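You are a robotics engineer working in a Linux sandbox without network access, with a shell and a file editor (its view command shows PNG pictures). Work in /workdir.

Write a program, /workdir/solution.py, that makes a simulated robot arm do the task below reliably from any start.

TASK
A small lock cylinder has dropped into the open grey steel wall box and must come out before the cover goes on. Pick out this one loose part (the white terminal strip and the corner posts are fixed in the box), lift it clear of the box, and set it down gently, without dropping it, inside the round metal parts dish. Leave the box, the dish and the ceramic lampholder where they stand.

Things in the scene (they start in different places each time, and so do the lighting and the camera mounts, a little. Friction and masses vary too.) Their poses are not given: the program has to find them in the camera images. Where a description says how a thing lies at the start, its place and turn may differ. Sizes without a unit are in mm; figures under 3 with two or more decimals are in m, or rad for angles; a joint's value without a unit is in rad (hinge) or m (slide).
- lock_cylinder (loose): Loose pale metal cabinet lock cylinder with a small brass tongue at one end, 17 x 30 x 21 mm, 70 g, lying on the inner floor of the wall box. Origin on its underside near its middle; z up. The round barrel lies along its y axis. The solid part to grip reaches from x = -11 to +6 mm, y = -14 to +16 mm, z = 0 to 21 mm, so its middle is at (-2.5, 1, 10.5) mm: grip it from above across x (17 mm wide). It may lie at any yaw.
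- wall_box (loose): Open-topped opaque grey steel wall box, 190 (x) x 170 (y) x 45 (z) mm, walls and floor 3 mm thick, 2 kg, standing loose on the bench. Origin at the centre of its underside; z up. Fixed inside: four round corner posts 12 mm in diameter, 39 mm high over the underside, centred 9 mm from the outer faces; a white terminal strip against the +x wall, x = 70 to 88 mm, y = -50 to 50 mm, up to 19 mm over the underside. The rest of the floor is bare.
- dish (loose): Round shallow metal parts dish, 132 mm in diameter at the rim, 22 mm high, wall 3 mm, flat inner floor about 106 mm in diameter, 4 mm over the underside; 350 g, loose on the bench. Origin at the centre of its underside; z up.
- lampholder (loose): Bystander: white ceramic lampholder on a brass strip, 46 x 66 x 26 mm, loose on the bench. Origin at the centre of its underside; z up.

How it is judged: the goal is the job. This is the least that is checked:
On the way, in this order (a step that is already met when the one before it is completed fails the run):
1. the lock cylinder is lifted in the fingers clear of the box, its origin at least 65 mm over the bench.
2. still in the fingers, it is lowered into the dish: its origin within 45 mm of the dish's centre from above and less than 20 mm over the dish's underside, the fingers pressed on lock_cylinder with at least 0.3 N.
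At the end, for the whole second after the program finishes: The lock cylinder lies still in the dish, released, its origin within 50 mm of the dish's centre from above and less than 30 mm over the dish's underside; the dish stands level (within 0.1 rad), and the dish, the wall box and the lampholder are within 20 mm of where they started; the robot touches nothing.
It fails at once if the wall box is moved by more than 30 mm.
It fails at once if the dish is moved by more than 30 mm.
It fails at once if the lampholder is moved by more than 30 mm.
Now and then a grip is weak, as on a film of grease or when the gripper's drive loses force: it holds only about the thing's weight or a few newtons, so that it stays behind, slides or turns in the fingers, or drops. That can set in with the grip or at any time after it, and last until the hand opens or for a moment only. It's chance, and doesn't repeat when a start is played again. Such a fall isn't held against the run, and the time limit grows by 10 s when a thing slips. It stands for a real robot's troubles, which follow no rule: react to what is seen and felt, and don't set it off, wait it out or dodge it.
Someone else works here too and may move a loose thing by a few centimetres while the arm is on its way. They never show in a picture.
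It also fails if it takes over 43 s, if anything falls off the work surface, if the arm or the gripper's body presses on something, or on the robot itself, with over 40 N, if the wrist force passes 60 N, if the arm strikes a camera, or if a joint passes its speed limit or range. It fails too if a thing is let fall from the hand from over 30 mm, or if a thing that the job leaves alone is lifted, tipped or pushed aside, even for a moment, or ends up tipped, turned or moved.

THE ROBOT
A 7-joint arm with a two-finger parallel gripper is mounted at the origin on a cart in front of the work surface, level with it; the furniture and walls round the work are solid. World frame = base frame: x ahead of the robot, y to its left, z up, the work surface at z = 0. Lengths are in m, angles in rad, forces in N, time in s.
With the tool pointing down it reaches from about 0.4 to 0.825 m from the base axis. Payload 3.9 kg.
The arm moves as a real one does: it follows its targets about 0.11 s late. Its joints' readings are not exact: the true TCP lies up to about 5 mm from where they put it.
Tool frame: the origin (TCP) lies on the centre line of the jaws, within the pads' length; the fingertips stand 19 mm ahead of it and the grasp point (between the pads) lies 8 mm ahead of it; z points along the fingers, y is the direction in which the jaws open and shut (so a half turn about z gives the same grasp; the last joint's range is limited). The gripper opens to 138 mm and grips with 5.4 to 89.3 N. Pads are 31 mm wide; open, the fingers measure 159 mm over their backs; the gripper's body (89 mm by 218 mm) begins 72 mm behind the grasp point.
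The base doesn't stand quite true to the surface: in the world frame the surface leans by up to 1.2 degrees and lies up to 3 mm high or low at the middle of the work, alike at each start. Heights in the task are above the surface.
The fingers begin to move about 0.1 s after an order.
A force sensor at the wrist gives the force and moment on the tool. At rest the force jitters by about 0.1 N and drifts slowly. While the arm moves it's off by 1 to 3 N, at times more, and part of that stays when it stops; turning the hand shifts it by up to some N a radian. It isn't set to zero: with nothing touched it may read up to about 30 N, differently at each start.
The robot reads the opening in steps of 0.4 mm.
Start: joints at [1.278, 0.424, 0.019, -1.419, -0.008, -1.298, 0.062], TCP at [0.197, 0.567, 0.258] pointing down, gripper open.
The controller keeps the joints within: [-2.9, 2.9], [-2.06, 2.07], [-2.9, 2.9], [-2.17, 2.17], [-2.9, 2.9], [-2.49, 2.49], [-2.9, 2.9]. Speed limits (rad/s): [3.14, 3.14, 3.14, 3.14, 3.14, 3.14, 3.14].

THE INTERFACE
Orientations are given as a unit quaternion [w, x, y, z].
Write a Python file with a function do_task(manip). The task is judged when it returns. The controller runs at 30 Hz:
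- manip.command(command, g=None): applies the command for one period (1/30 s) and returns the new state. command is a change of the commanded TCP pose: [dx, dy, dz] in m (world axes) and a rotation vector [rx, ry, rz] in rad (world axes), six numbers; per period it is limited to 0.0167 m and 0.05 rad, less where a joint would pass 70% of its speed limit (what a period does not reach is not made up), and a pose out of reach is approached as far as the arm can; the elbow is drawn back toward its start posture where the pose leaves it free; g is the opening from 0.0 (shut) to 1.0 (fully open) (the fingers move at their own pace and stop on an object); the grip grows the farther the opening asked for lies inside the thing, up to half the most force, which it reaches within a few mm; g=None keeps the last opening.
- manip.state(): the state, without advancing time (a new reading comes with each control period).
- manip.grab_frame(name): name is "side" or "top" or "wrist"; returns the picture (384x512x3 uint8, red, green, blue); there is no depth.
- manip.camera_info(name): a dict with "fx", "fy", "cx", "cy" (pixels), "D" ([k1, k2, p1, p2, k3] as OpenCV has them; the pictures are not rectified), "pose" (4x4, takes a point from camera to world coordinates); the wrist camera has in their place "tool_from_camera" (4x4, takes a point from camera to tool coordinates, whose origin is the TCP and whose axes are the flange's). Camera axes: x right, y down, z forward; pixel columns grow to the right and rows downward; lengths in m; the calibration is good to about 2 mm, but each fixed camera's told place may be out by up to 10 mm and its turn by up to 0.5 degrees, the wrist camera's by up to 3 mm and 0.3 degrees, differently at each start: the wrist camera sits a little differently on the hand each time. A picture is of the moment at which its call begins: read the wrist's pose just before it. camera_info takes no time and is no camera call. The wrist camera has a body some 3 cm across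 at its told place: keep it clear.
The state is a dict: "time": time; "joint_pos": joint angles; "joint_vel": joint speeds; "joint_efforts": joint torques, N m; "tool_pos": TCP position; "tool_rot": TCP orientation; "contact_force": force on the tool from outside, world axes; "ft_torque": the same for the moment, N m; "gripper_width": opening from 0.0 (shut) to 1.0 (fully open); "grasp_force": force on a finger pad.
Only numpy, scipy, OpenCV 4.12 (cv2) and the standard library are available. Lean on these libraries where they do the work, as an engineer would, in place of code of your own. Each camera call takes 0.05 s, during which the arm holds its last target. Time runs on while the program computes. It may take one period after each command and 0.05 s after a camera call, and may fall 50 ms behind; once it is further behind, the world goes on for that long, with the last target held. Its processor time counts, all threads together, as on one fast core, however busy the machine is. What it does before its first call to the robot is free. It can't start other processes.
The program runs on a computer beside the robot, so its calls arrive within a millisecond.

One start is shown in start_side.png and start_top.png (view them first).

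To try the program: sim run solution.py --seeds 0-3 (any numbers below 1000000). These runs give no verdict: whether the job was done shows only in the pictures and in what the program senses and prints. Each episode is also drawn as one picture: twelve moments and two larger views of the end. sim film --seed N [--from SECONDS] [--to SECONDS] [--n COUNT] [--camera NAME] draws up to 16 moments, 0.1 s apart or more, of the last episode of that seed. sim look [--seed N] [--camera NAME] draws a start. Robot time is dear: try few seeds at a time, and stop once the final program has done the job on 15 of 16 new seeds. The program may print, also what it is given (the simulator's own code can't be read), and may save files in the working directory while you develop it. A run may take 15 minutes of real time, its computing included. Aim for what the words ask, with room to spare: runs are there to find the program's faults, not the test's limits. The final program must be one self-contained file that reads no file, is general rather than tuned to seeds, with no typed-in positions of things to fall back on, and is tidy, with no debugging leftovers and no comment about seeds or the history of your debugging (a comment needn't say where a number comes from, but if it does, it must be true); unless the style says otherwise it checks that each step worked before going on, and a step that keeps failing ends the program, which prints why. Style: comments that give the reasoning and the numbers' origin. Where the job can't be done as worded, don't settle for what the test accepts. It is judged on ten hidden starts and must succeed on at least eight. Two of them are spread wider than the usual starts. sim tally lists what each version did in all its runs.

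View /workdir/start_side.png

View /workdir/start_top.png

```bash
cd /workdir; ls -la; sim --help; nproc; python3 -c "import cv2,scipy;print(cv2.__version__,scipy.__version__)"
```

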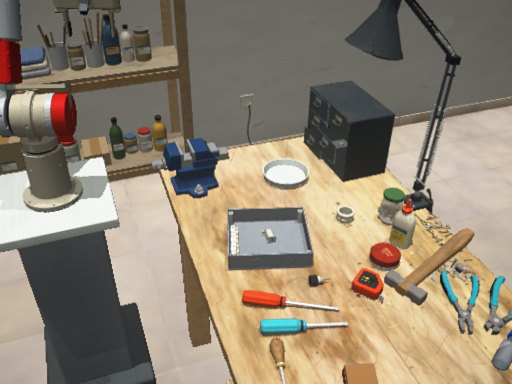

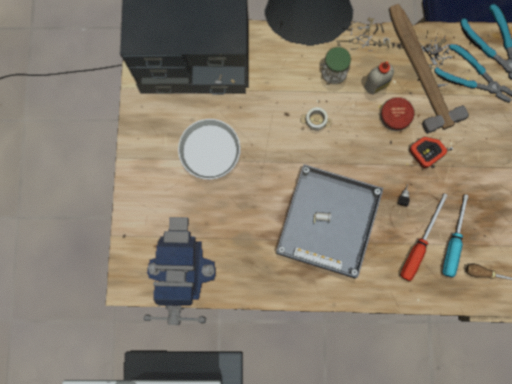

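```text
total 564
drwxr-xr-x  3 agent agent   4096 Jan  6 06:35 .
drwxr-xr-x 23 root  root    4096 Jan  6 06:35 ..
drwxr-xr-x  2 agent agent   4096 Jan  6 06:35 pics
-rw-r--r--  1 agent agent 287098 Jan  1  1970 start_side.png
-rw-r--r--  1 agent agent 274031 Jan  1  1970 start_top.png
usage: sim [-h] {run,look,film,tally} ...

positional arguments:
  {run,look,film,tally}

options:
  -h, --help            show this help message and exit
4
4.12.0 1.16.1
```

```bash
cd /workdir; for c in run look film tally; do sim $c --help; done; for s in 1 2 3 4 5 6; do sim look --seed $s --camera top; done; ls pics
```

```text
usage: sim run [-h] [--seeds SEEDS] [--film] program

positional arguments:
  program

options:
  -h, --help     show this help message and exit
  --seeds SEEDS
  --film
usage: sim look [-h] [--seed SEED] [--camera CAMERA]

options:
  -h, --help       show this help message and exit
  --seed SEED
  --camera CAMERA
usage: sim film [-h] [--seed SEED] [--from START] [--to STOP] [--n N]
                [--camera CAMERA]

options:
  -h, --help       show this help message and exit
  --seed SEED
  --from START
  --to STOP
  --n N
  --camera CAMERA
usage: sim tally [-h] [program]

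positional arguments:
  program

options:
  -h, --help  show this help message and exit
picture: /workdir/pics/look_1.png
picture: /workdir/pics/look_2.png
picture: /workdir/pics/look_3.png
picture: /workdir/pics/look_4.png
picture: /workdir/pics/look_5.png
picture: /workdir/pics/look_6.png
look_1.png
look_2.png
look_3.png
look_4.png
look_5.png
look_6.png
```

```bash
cd /workdir; for s in 7 8 9 10 11 12; do sim look --seed $s --camera top >/dev/null; done; python3 -c "
import cv2,numpy as np
I=[cv2.imread(f'pics/look_{s}.png') for s in range(1,13)];print(I[0].shape)
I=[cv2.resize(i,(512,384)) for i in I]
cv2.imwrite('m.png',np.vstack([np.hstack(I[k:k+3]) for k in (0,3,6,9)]))"
```

View /workdir/m.png

```text
(384, 512, 3)
```

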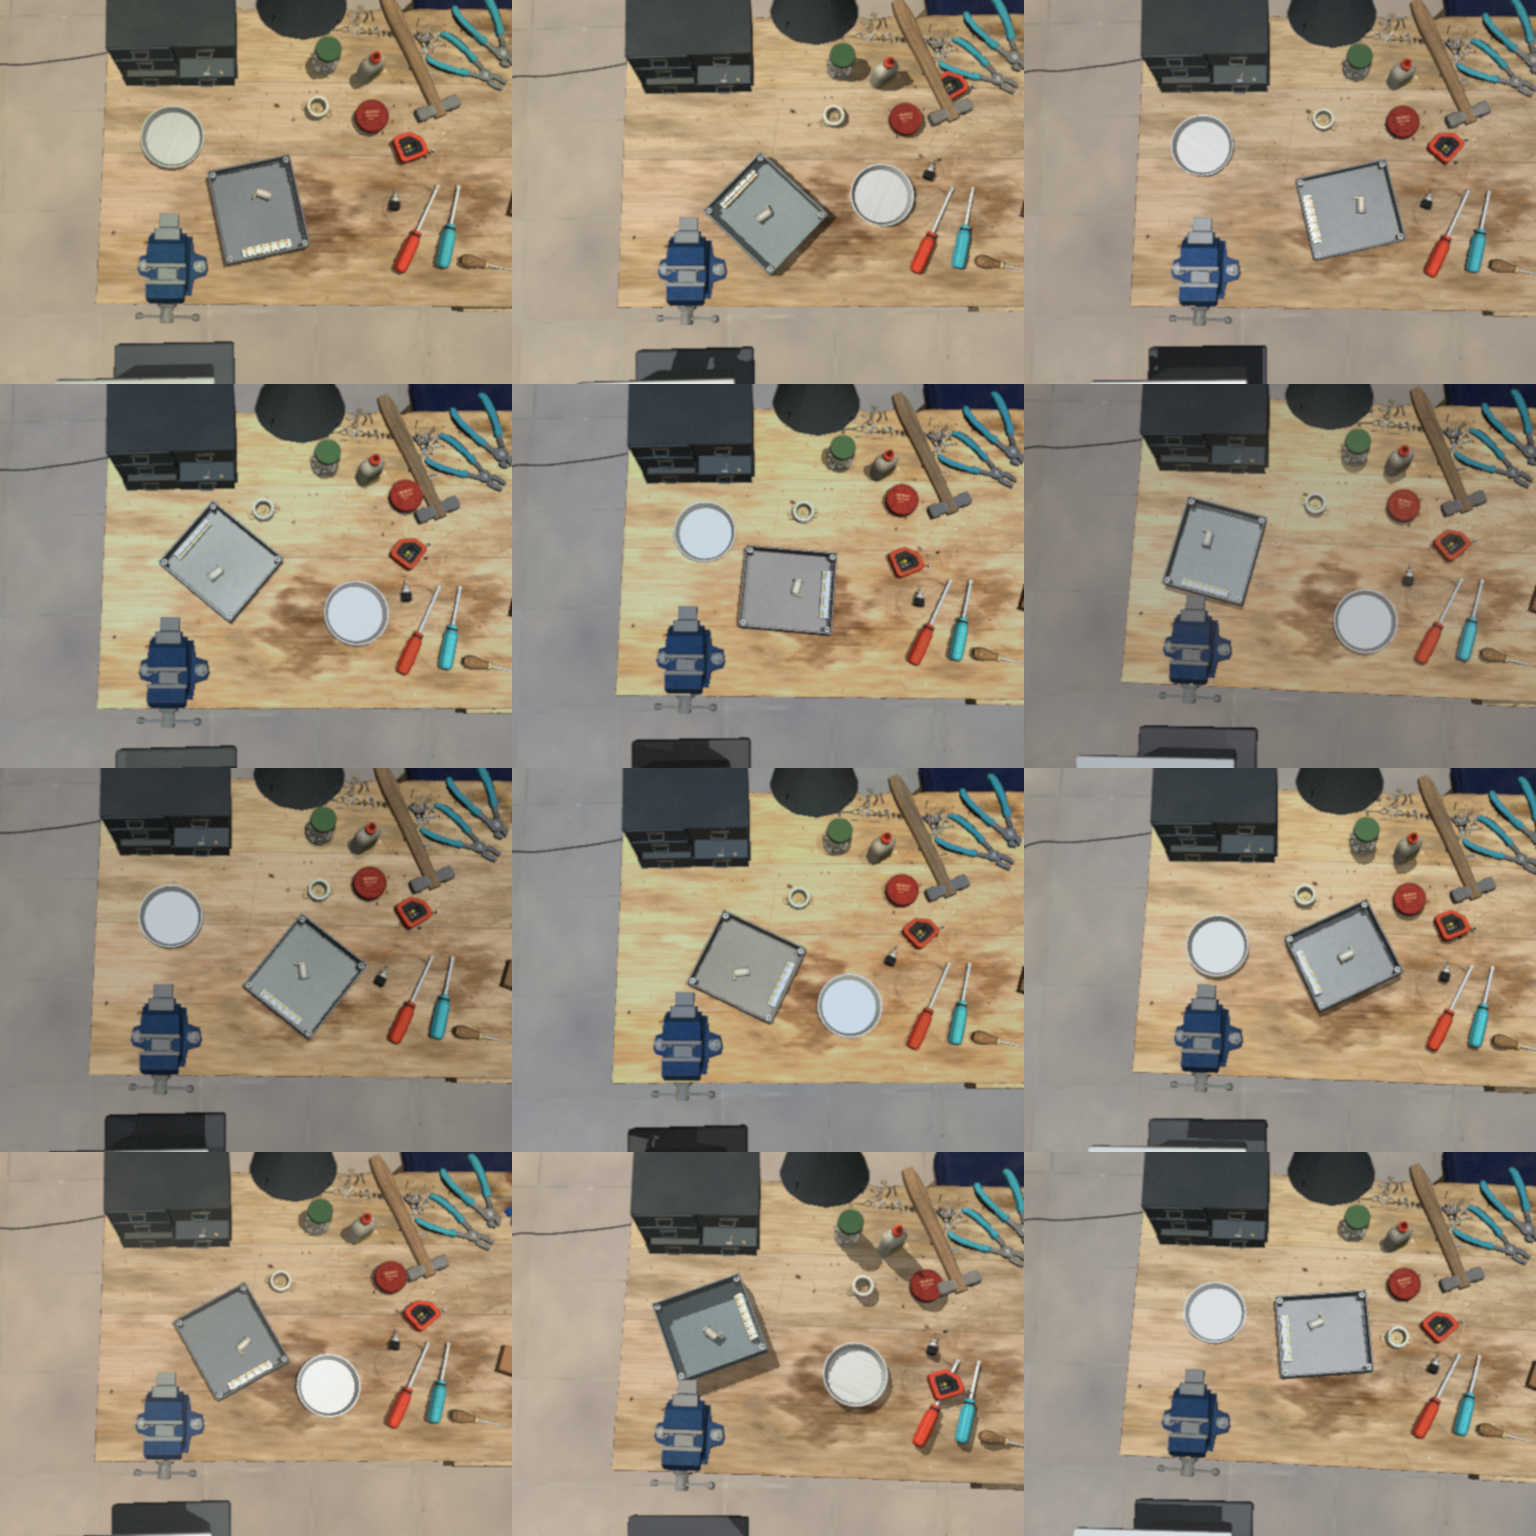

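```bash
cd /workdir; mkdir -p d; cat > probe.py <<'E'
import numpy as np, cv2, pickle
def do_task(m):
    np.set_printoptions(precision=4,suppress=True)
    print(m.state())
    for n in ('top','side','wrist'):
        print(n,m.camera_info(n))
        cv2.imwrite(f'/workdir/d/p_{n}.png',m.grab_frame(n)[...,::-1])
    pickle.dump({n:m.camera_info(n) for n in ('top','side','wrist')},open('/workdir/d/info.pkl','wb'))
E
sim run probe.py --seeds 1; ls d
```

```text
seed 1: ran (1.45 s)
  peaks (forces smoothed over 0.04 s; joint_speed as a share of its limit): {'wrist_N': 0.85, 'joint_speed': 0.01}
  printed:
    {'time': 0.0, 'joint_pos': array([ 1.2728,  0.4339,  0.0259, -1.4201, -0.0036, -1.2943,  0.0615]), 'joint_vel': array([-0.0079, -0.005 , -0.0076,  0.0106, -0.0082,  0.0122, -0.0004]), 'joint_efforts': array([  0.28  , -28.4896,  -0.7801,  19.7393,  -0.7729,  -0.0196,
             0.0287]), 'tool_pos': array([0.1956, 0.5686, 0.2511]), 'tool_rot': array([-0.0008,  0.8151,  0.5793, -0.0049]), 'contact_force': array([ 0.5614, -4.0037, -1.761 ]), 'ft_torque': array([-0.0393,  0.0024, -0.043 ]), 'grasp_force': 0.0, 'gripper_width': 0.998582642825992}
    top {'fx': 649.8008189058424, 'fy': 649.8008189058424, 'cx': 256.6984513951222, 'cy': 190.56990916947802, 'D': array([-0.0078,  0.    ,  0.    ,  0.    ,  0.    ]), 'pose': array([[-0.0189, -0.9865,  0.1629,  0.2971],
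           [-0.9998,  0.0194,  0.0015, -0.2408],
           [-0.0047, -0.1628, -0.9866,  1.3206],
           [ 0.    ,  0.    ,  0.    ,  1.    ]])}
    side {'fx': 510.3404570365653, 'fy': 510.3404570365653, 'cx': 264.2892210729559, 'cy': 185.00334400509163, 'D': array([-0.0692,  0.    ,  0.    ,  0.    ,  0.    ]), 'pose': array([[ 0.9111, -0.2549,  0.3239,  0.1027],
           [-0.4122, -0.5579,  0.7204, -1.2138],
           [-0.0029, -0.7898, -0.6133,  0.8244],
           [ 0.    ,  0.    ,  0.    ,  1.    ]])}
    wrist {'fx': 358.1142309099435, 'fy': 358.1142309099435, 'cx': 253.75641659463065, 'cy': 197.4852693756016, 'D': array([-0.0243,  0.    ,  0.    ,  0.    ,  0.    ]), 'tool_from_camera': array([[-0.0001, -0.9673, -0.2537,  0.0758],
           [ 1.    , -0.0002,  0.0006,  0.0211],
           [-0.0006, -0.2537,  0.9673, -0.159 ],
           [ 0.    ,  0.    ,  0.    ,  1.    ]])}
1 run
info.pkl
p_side.png
p_top.png
p_wrist.png
```

View /workdir/d/p_wrist.png

```bash
cd /workdir; ls pics; python3 -c "
import cv2,numpy as np
a=cv2.imread('d/p_top.png');b=cv2.imread('d/p_side.png')
cv2.imwrite('m.png',np.vstack([cv2.resize(a[60:330,80:480],None,fx=3,fy=3,interpolation=cv2.INTER_CUBIC),cv2.resize(b[60:330,80:480],None,fx=3,fy=3,interpolation=cv2.INTER_CUBIC)]))"
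```

View /workdir/m.png

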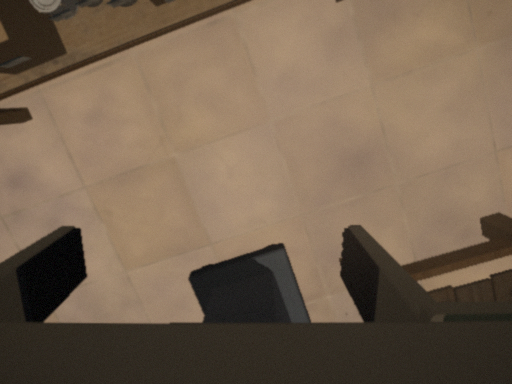

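```text
look_1.png
look_10.png
look_11.png
look_12.png
look_2.png
look_3.png
look_4.png
look_5.png
look_6.png
look_7.png
look_8.png
look_9.png
```

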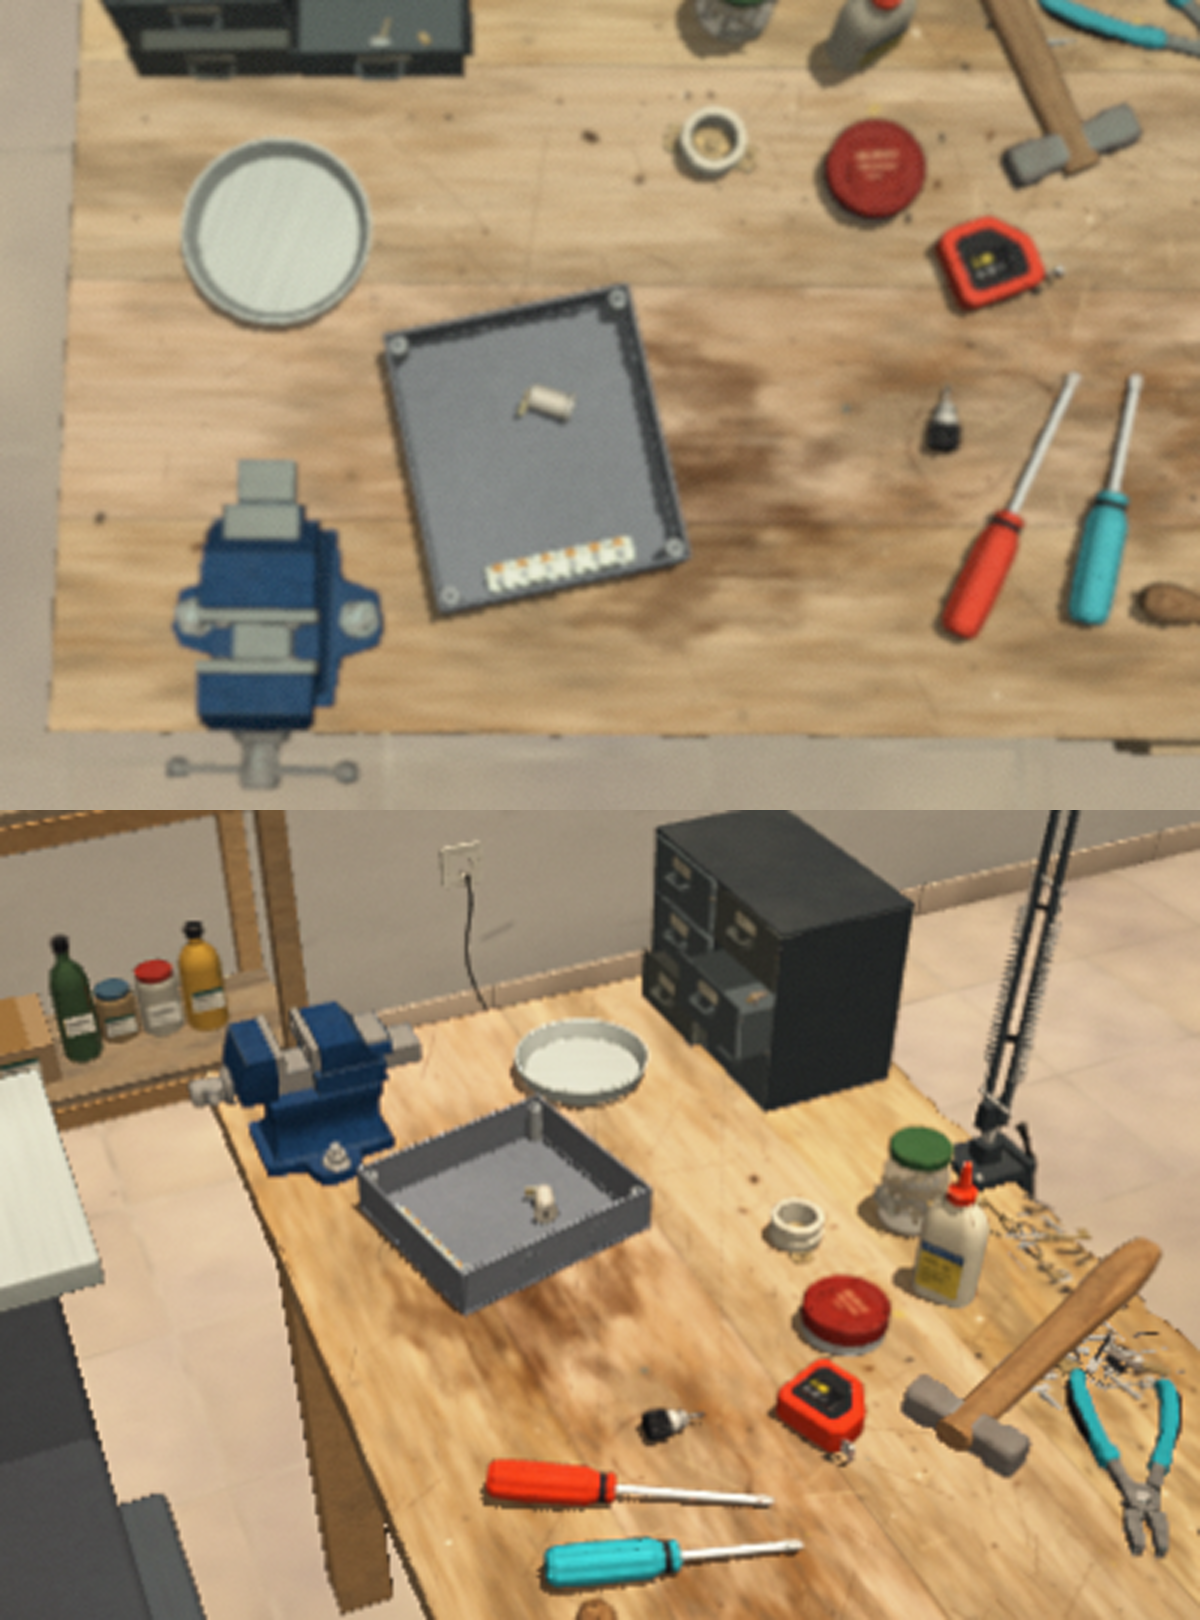

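```bash
cd /workdir; cat > tri.py <<'E'
import pickle,numpy as np,cv2
I=pickle.load(open('d/info.pkl','rb'));np.set_printoptions(precision=3,suppress=True)
def ray(n,u):
    c=I[n];K=np.array([[c['fx'],0,c['cx']],[0,c['fy'],c['cy']],[0,0,1]])
    x=cv2.undistortPoints(np.array([[u]],float),K,c['D'])[0,0];d=c['pose'][:3,:3]@[*x,1];return c['pose'][:3,3],d/np.linalg.norm(d)
def tri(a,b):
    A=0;B=0
    for o,d in (ray('top',a),ray('side',b)):
        M=np.eye(3)-np.outer(d,d);A=A+M;B=B+M@o
    return np.linalg.solve(A,B)
T=lambda x,y:(80+x/3,60+y/3);S=lambda x,y:(80+x/3,60+(y-810)/3)
print('vice tail',tri(T(295,462),S(420,1040)))
print('vice jaw',tri(T(318,612),S(320,1040)))
print('vice body',tri(T(303,507),S(385,1040)))
print('drawer',tri(T(463,60),S(735,1005)))
print('cab top front',tri((236,50),S(780,935)))
print('cyl',tri(T(550,402),S(543,1197)))
print('dish',tri(T(276,232),S(581,1057)))
print('glue',tri((376,58),S(965,1170)),'jar',tri((328,48),S(918,1147)))
print('lamp',tri((302,38),(352,42)))
for u in [(183,154),(200,179),(337,204),(216,190),(178,146),(341,237),(370,194)]:
    o,d=ray('top',u);print(u,o+d*(0.015-o[2])/d[2])
E
python3 tri.py
cat > probe.py <<'E'
import numpy as np, cv2, pickle
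from scipy.spatial.transform import Rotation as R
def do_task(m):
    np.set_printoptions(precision=4,suppress=True)
    s=m.state(); q=s['tool_rot']
    P=[s['tool_pos'].copy(),R.from_quat([*q[1:],q[0]])]
    out=[]
    def snap(tag):
        s=m.state(); out.append((tag,s,m.grab_frame('wrist'),m.grab_frame('top'),m.grab_frame('side')));print(tag,s['time'],s['tool_pos'],P[0],s['joint_pos'],s['contact_force'],s['gripper_width']*138,s['grasp_force'])
    def go(p,yaw,T,g=None,w=10):
        p=np.array(p);Rg=R.from_euler('z',yaw)*R.from_euler('x',np.pi)
        dp=p-P[0];dr=(Rg*P[1].inv()).as_rotvec();n=int(T*30)
        u=np.linspace(0,1,n+1);u=np.diff(u*u*(3-2*u))
        for k in u: m.command([*(dp*k),*(dr*k)],g)
        for k in range(w): m.command(np.zeros(6),g)
        P[:]=p,Rg
    go([.5,.25,.25],.4,1.6,.4,0)
    go([.52,-.25,.22],0,1.8);snap('a')
    go([.52,-.25,.12],0,.8);snap('b')
    go([.52,-.25,.07],0,.6);snap('c')
    go([.52,-.25,.07],0,.2,0.12,25);snap('c2')
    go([.52,-.25,.12],0,.6,.4)
    go([.6,-.07,.12],0,1.);snap('d')
    pickle.dump((out,{n:m.camera_info(n) for n in ('top','side','wrist')}),open('/workdir/d/probe.pkl','wb'))
    cv2.imwrite('/workdir/m.png',np.vstack([np.hstack(o[2:]) for o in out])[...,::-1])
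E
sim run probe.py --seeds 1
```

View /workdir/m.png

```text
vice tail [ 0.468 -0.089  0.077]
vice jaw [ 0.37  -0.108  0.114]
vice body [ 0.435 -0.095  0.089]
drawer [ 0.726 -0.203  0.11 ]
cab top front [ 0.762 -0.209  0.175]
cyl [ 0.516 -0.255 -0.002]
dish [ 0.64  -0.066 -0.003]
glue [ 0.769 -0.484  0.104] jar [ 0.804 -0.393  0.056]
lamp [ 0.699 -0.319  0.388]
(183, 154) [ 0.592 -0.089  0.015]
(200, 179) [ 0.539 -0.123  0.015]
(337, 204) [ 0.482 -0.401  0.015]
(216, 190) [ 0.515 -0.156  0.015]
(178, 146) [ 0.609 -0.078  0.015]
(341, 237) [ 0.415 -0.407  0.015]
(370, 194) [ 0.501 -0.469  0.015]
seed 1: ran (11.3 s, 0.15 s of it while the program computed)
  peaks (forces smoothed over 0.04 s; joint_speed as a share of its limit): {'wrist_N': 3.96, 'joint_speed': 0.24}
  printed:
    a 3.7333 [ 0.5215 -0.2509  0.2255] [ 0.52 -0.25  0.22] [-0.204   0.4557 -0.2743 -1.4903  0.125  -1.2057 -0.4973] [-2.3439 -3.6974 -2.4267] 55.12176188399476 0.0
    b 5.0167 [ 0.5218 -0.2519  0.1267] [ 0.52 -0.25  0.12] [-0.2672  0.5273 -0.1804 -1.6325  0.1051 -0.9818 -0.4816] [-2.6077 -4.1554 -1.6646] 55.12176188399476 0.0
    c 6.1 [ 0.5215 -0.2519  0.0758] [ 0.52 -0.25  0.07] [-0.3019  0.5786 -0.1298 -1.6885  0.0877 -0.8718 -0.4669] [-2.6625 -3.6362 -1.7266] 55.12176188399476 0.0
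    c2 7.2833 [ 0.5216 -0.2519  0.0764] [ 0.52 -0.25  0.07] [-0.324   0.5709 -0.0972 -1.6952  0.0639 -0.8694 -0.4469] [-2.1636 -3.8933 -2.1394] 16.69180113388574 0.0
    d 9.7 [ 0.6018 -0.0719  0.1273] [ 0.6  -0.07  0.12] [-0.045   0.541  -0.0236 -1.5851  0.0059 -1.0061 -0.0692] [-2.1864 -3.9885 -1.674 ] 55.12176188399476 0.0
seed 1 drawn, picture: /workdir/pics/film_2_1.png
1 run
```

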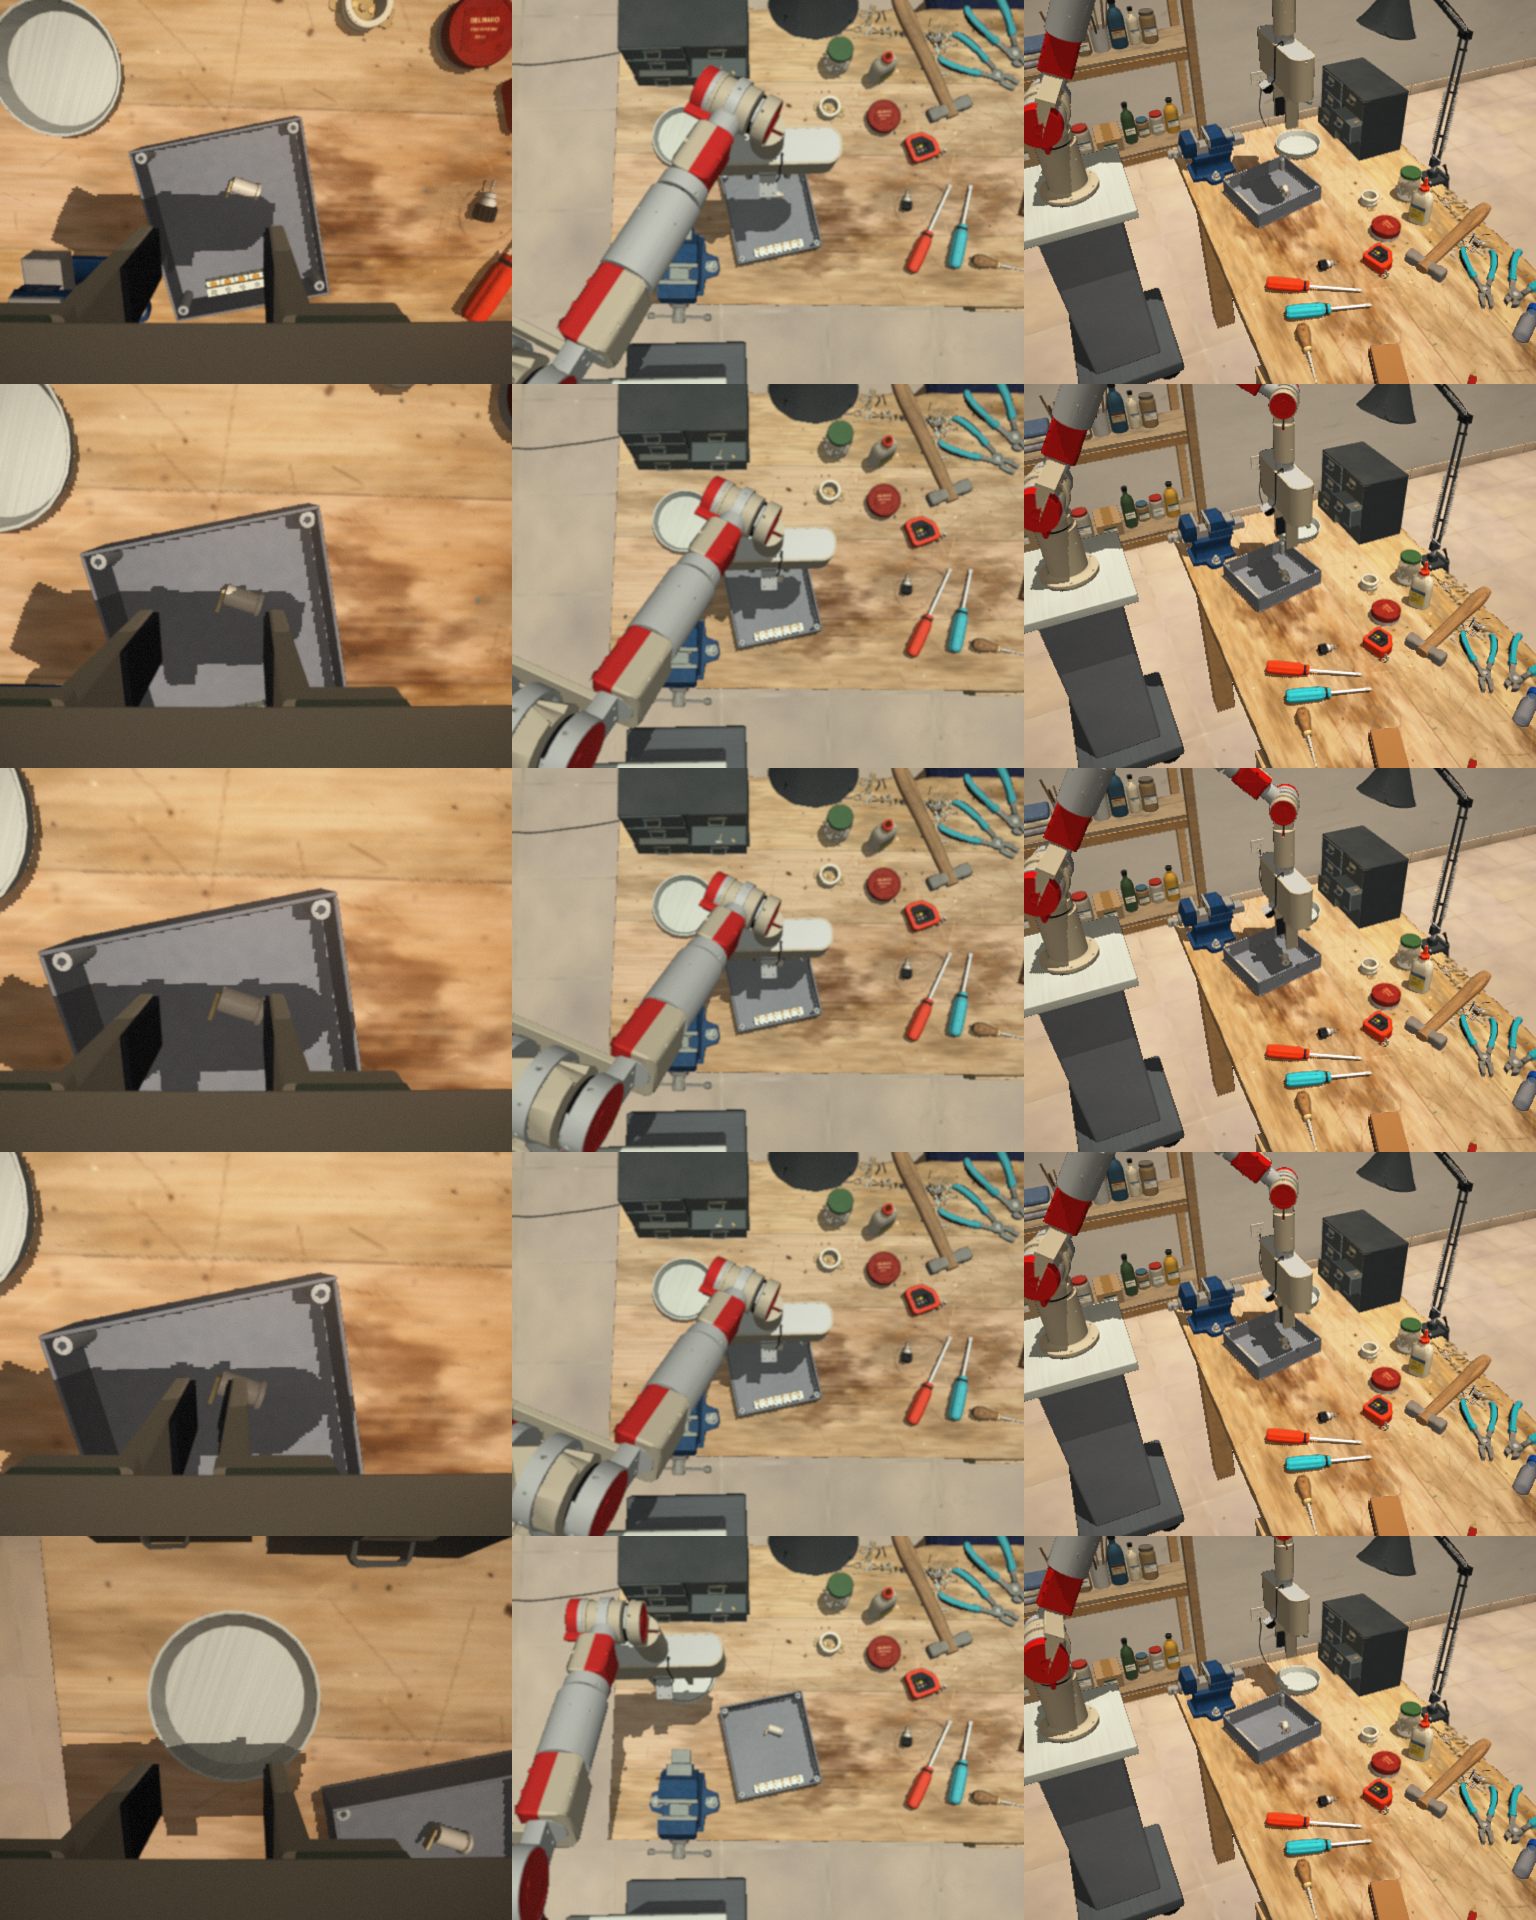

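```bash
cd /workdir; python3 -c "
import cv2,numpy as np,pickle
o,I=pickle.load(open('d/probe.pkl','rb'))
rows=[[],[],[]]
for k,(u,v) in zip((0,1,2,4),((243,187),(240,215),(236,238),(450,300))):
    c=o[k][2][v-35:v+35,u-40:u+40].astype(np.float32)
    f=lambda a:cv2.resize(np.clip(a,0,255).astype(np.uint8),None,fx=6,fy=6,interpolation=cv2.INTER_CUBIC)
    rows[0].append(f(c[...,::-1]*255/c.max()))
    L=np.log(c+4);rows[1].append(f(np.dstack([(L[...,0]-L[...,2])*300+80]*3)))
    rows[2].append(f(np.dstack([(L[...,0]-L[...,1])*600+80]*3)))
cv2.imwrite('m.png',np.vstack([np.hstack(r) for r in rows]))"
for s in $(seq 13 60); do sim look --seed $s --camera top >/dev/null; done; sim look --seed 3 --camera wrist
```

View /workdir/m.png

```text
picture: /workdir/pics/look_61.png
```

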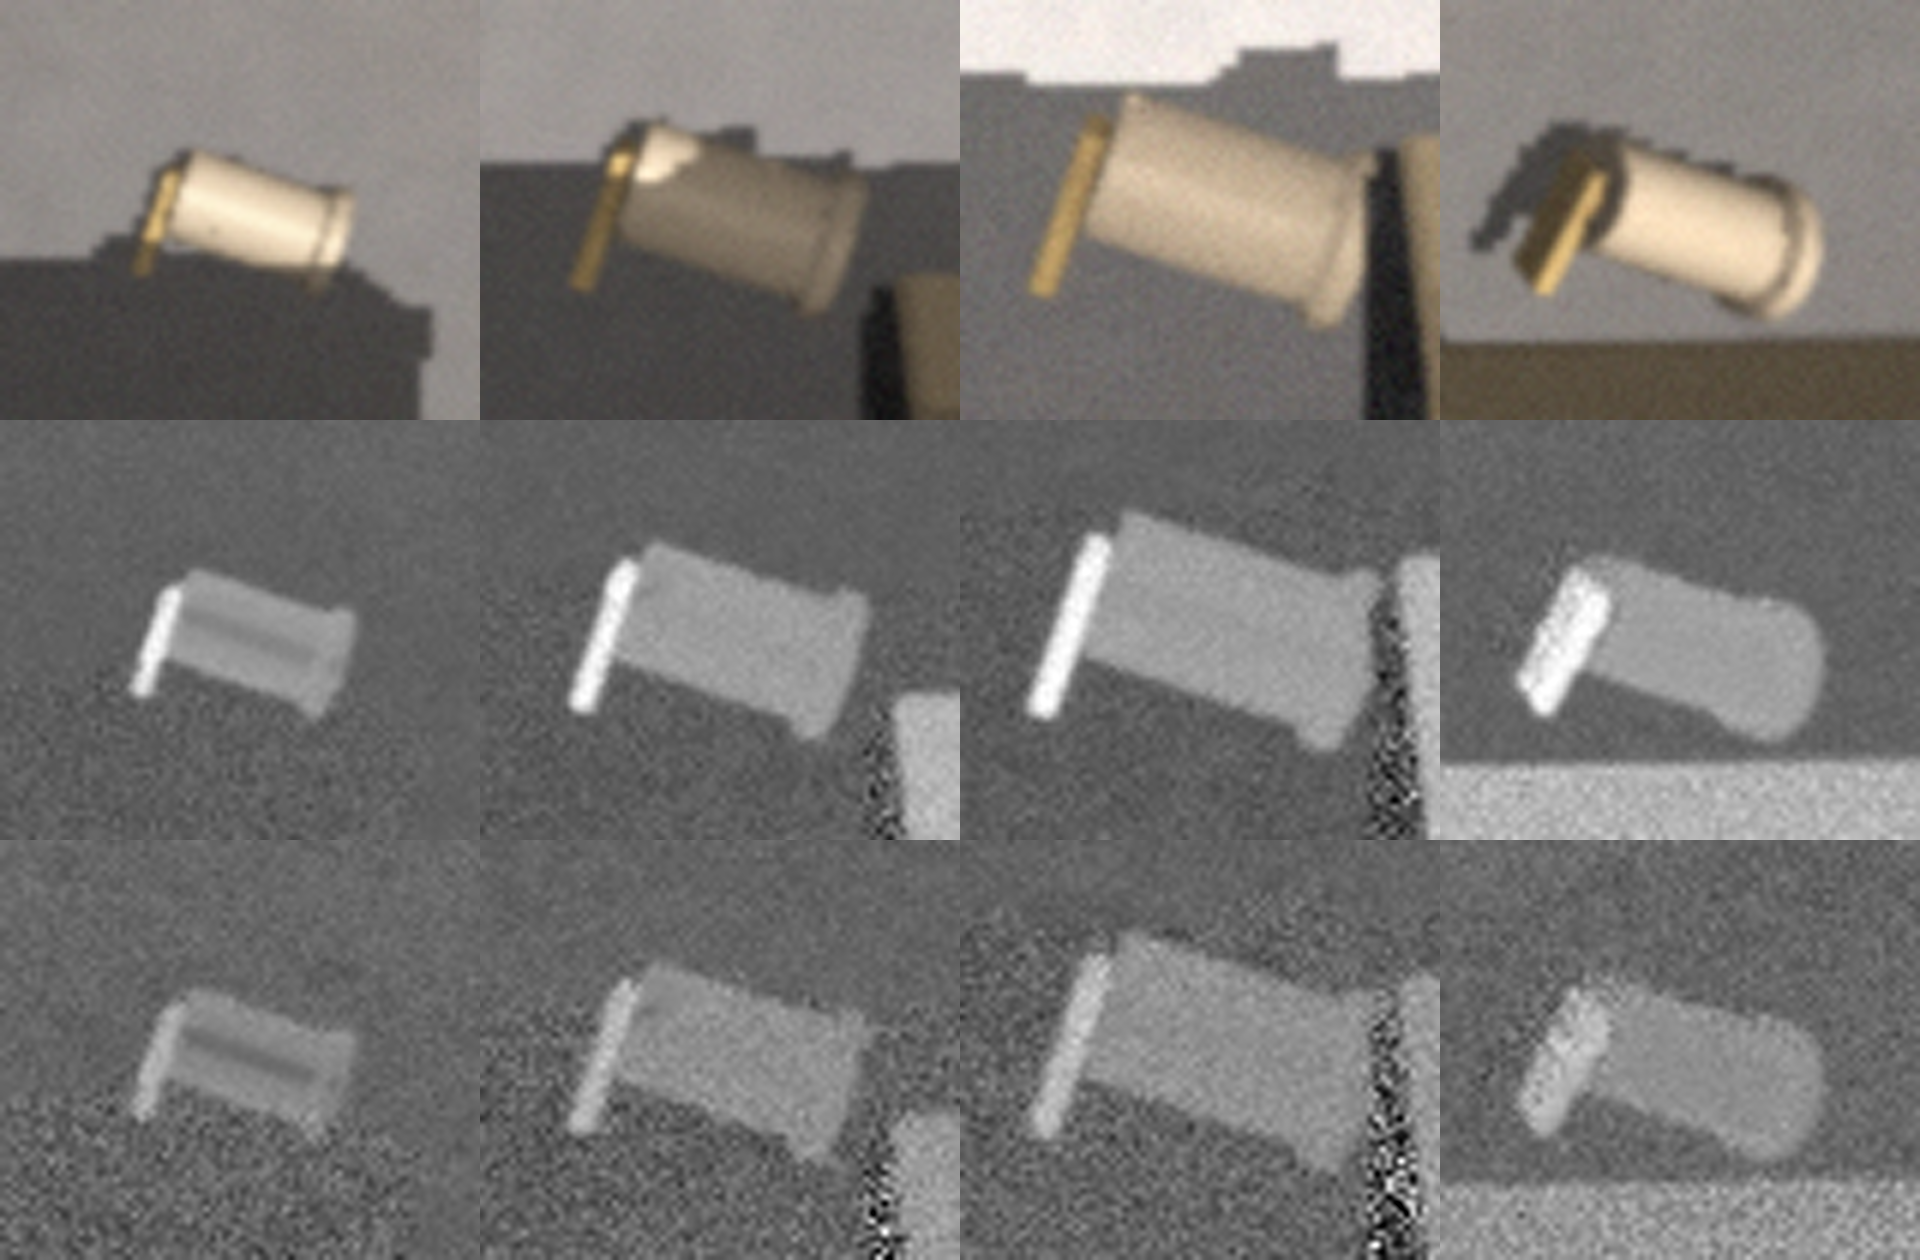

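```bash
cd /workdir; python3 -c "
import cv2,numpy as np,pickle
I=[cv2.imread(f'pics/look_{s}.png') for s in range(13,61)]
I=[i[60:300,90:420] for i in I]
cv2.imwrite('m.png',np.vstack([np.hstack(I[k:k+6]) for k in range(0,48,6)]))
W=[]
for i in I[:12]:
    L=np.log(i.astype(np.float32)+4);W.append(np.clip((L[...,2]-L[...,0])*200+70,0,255).astype(np.uint8))
cv2.imwrite('m2.png',np.vstack([np.hstack(W[k:k+4]) for k in range(0,12,4)]))
"
```

View /workdir/m.png

View /workdir/m2.png

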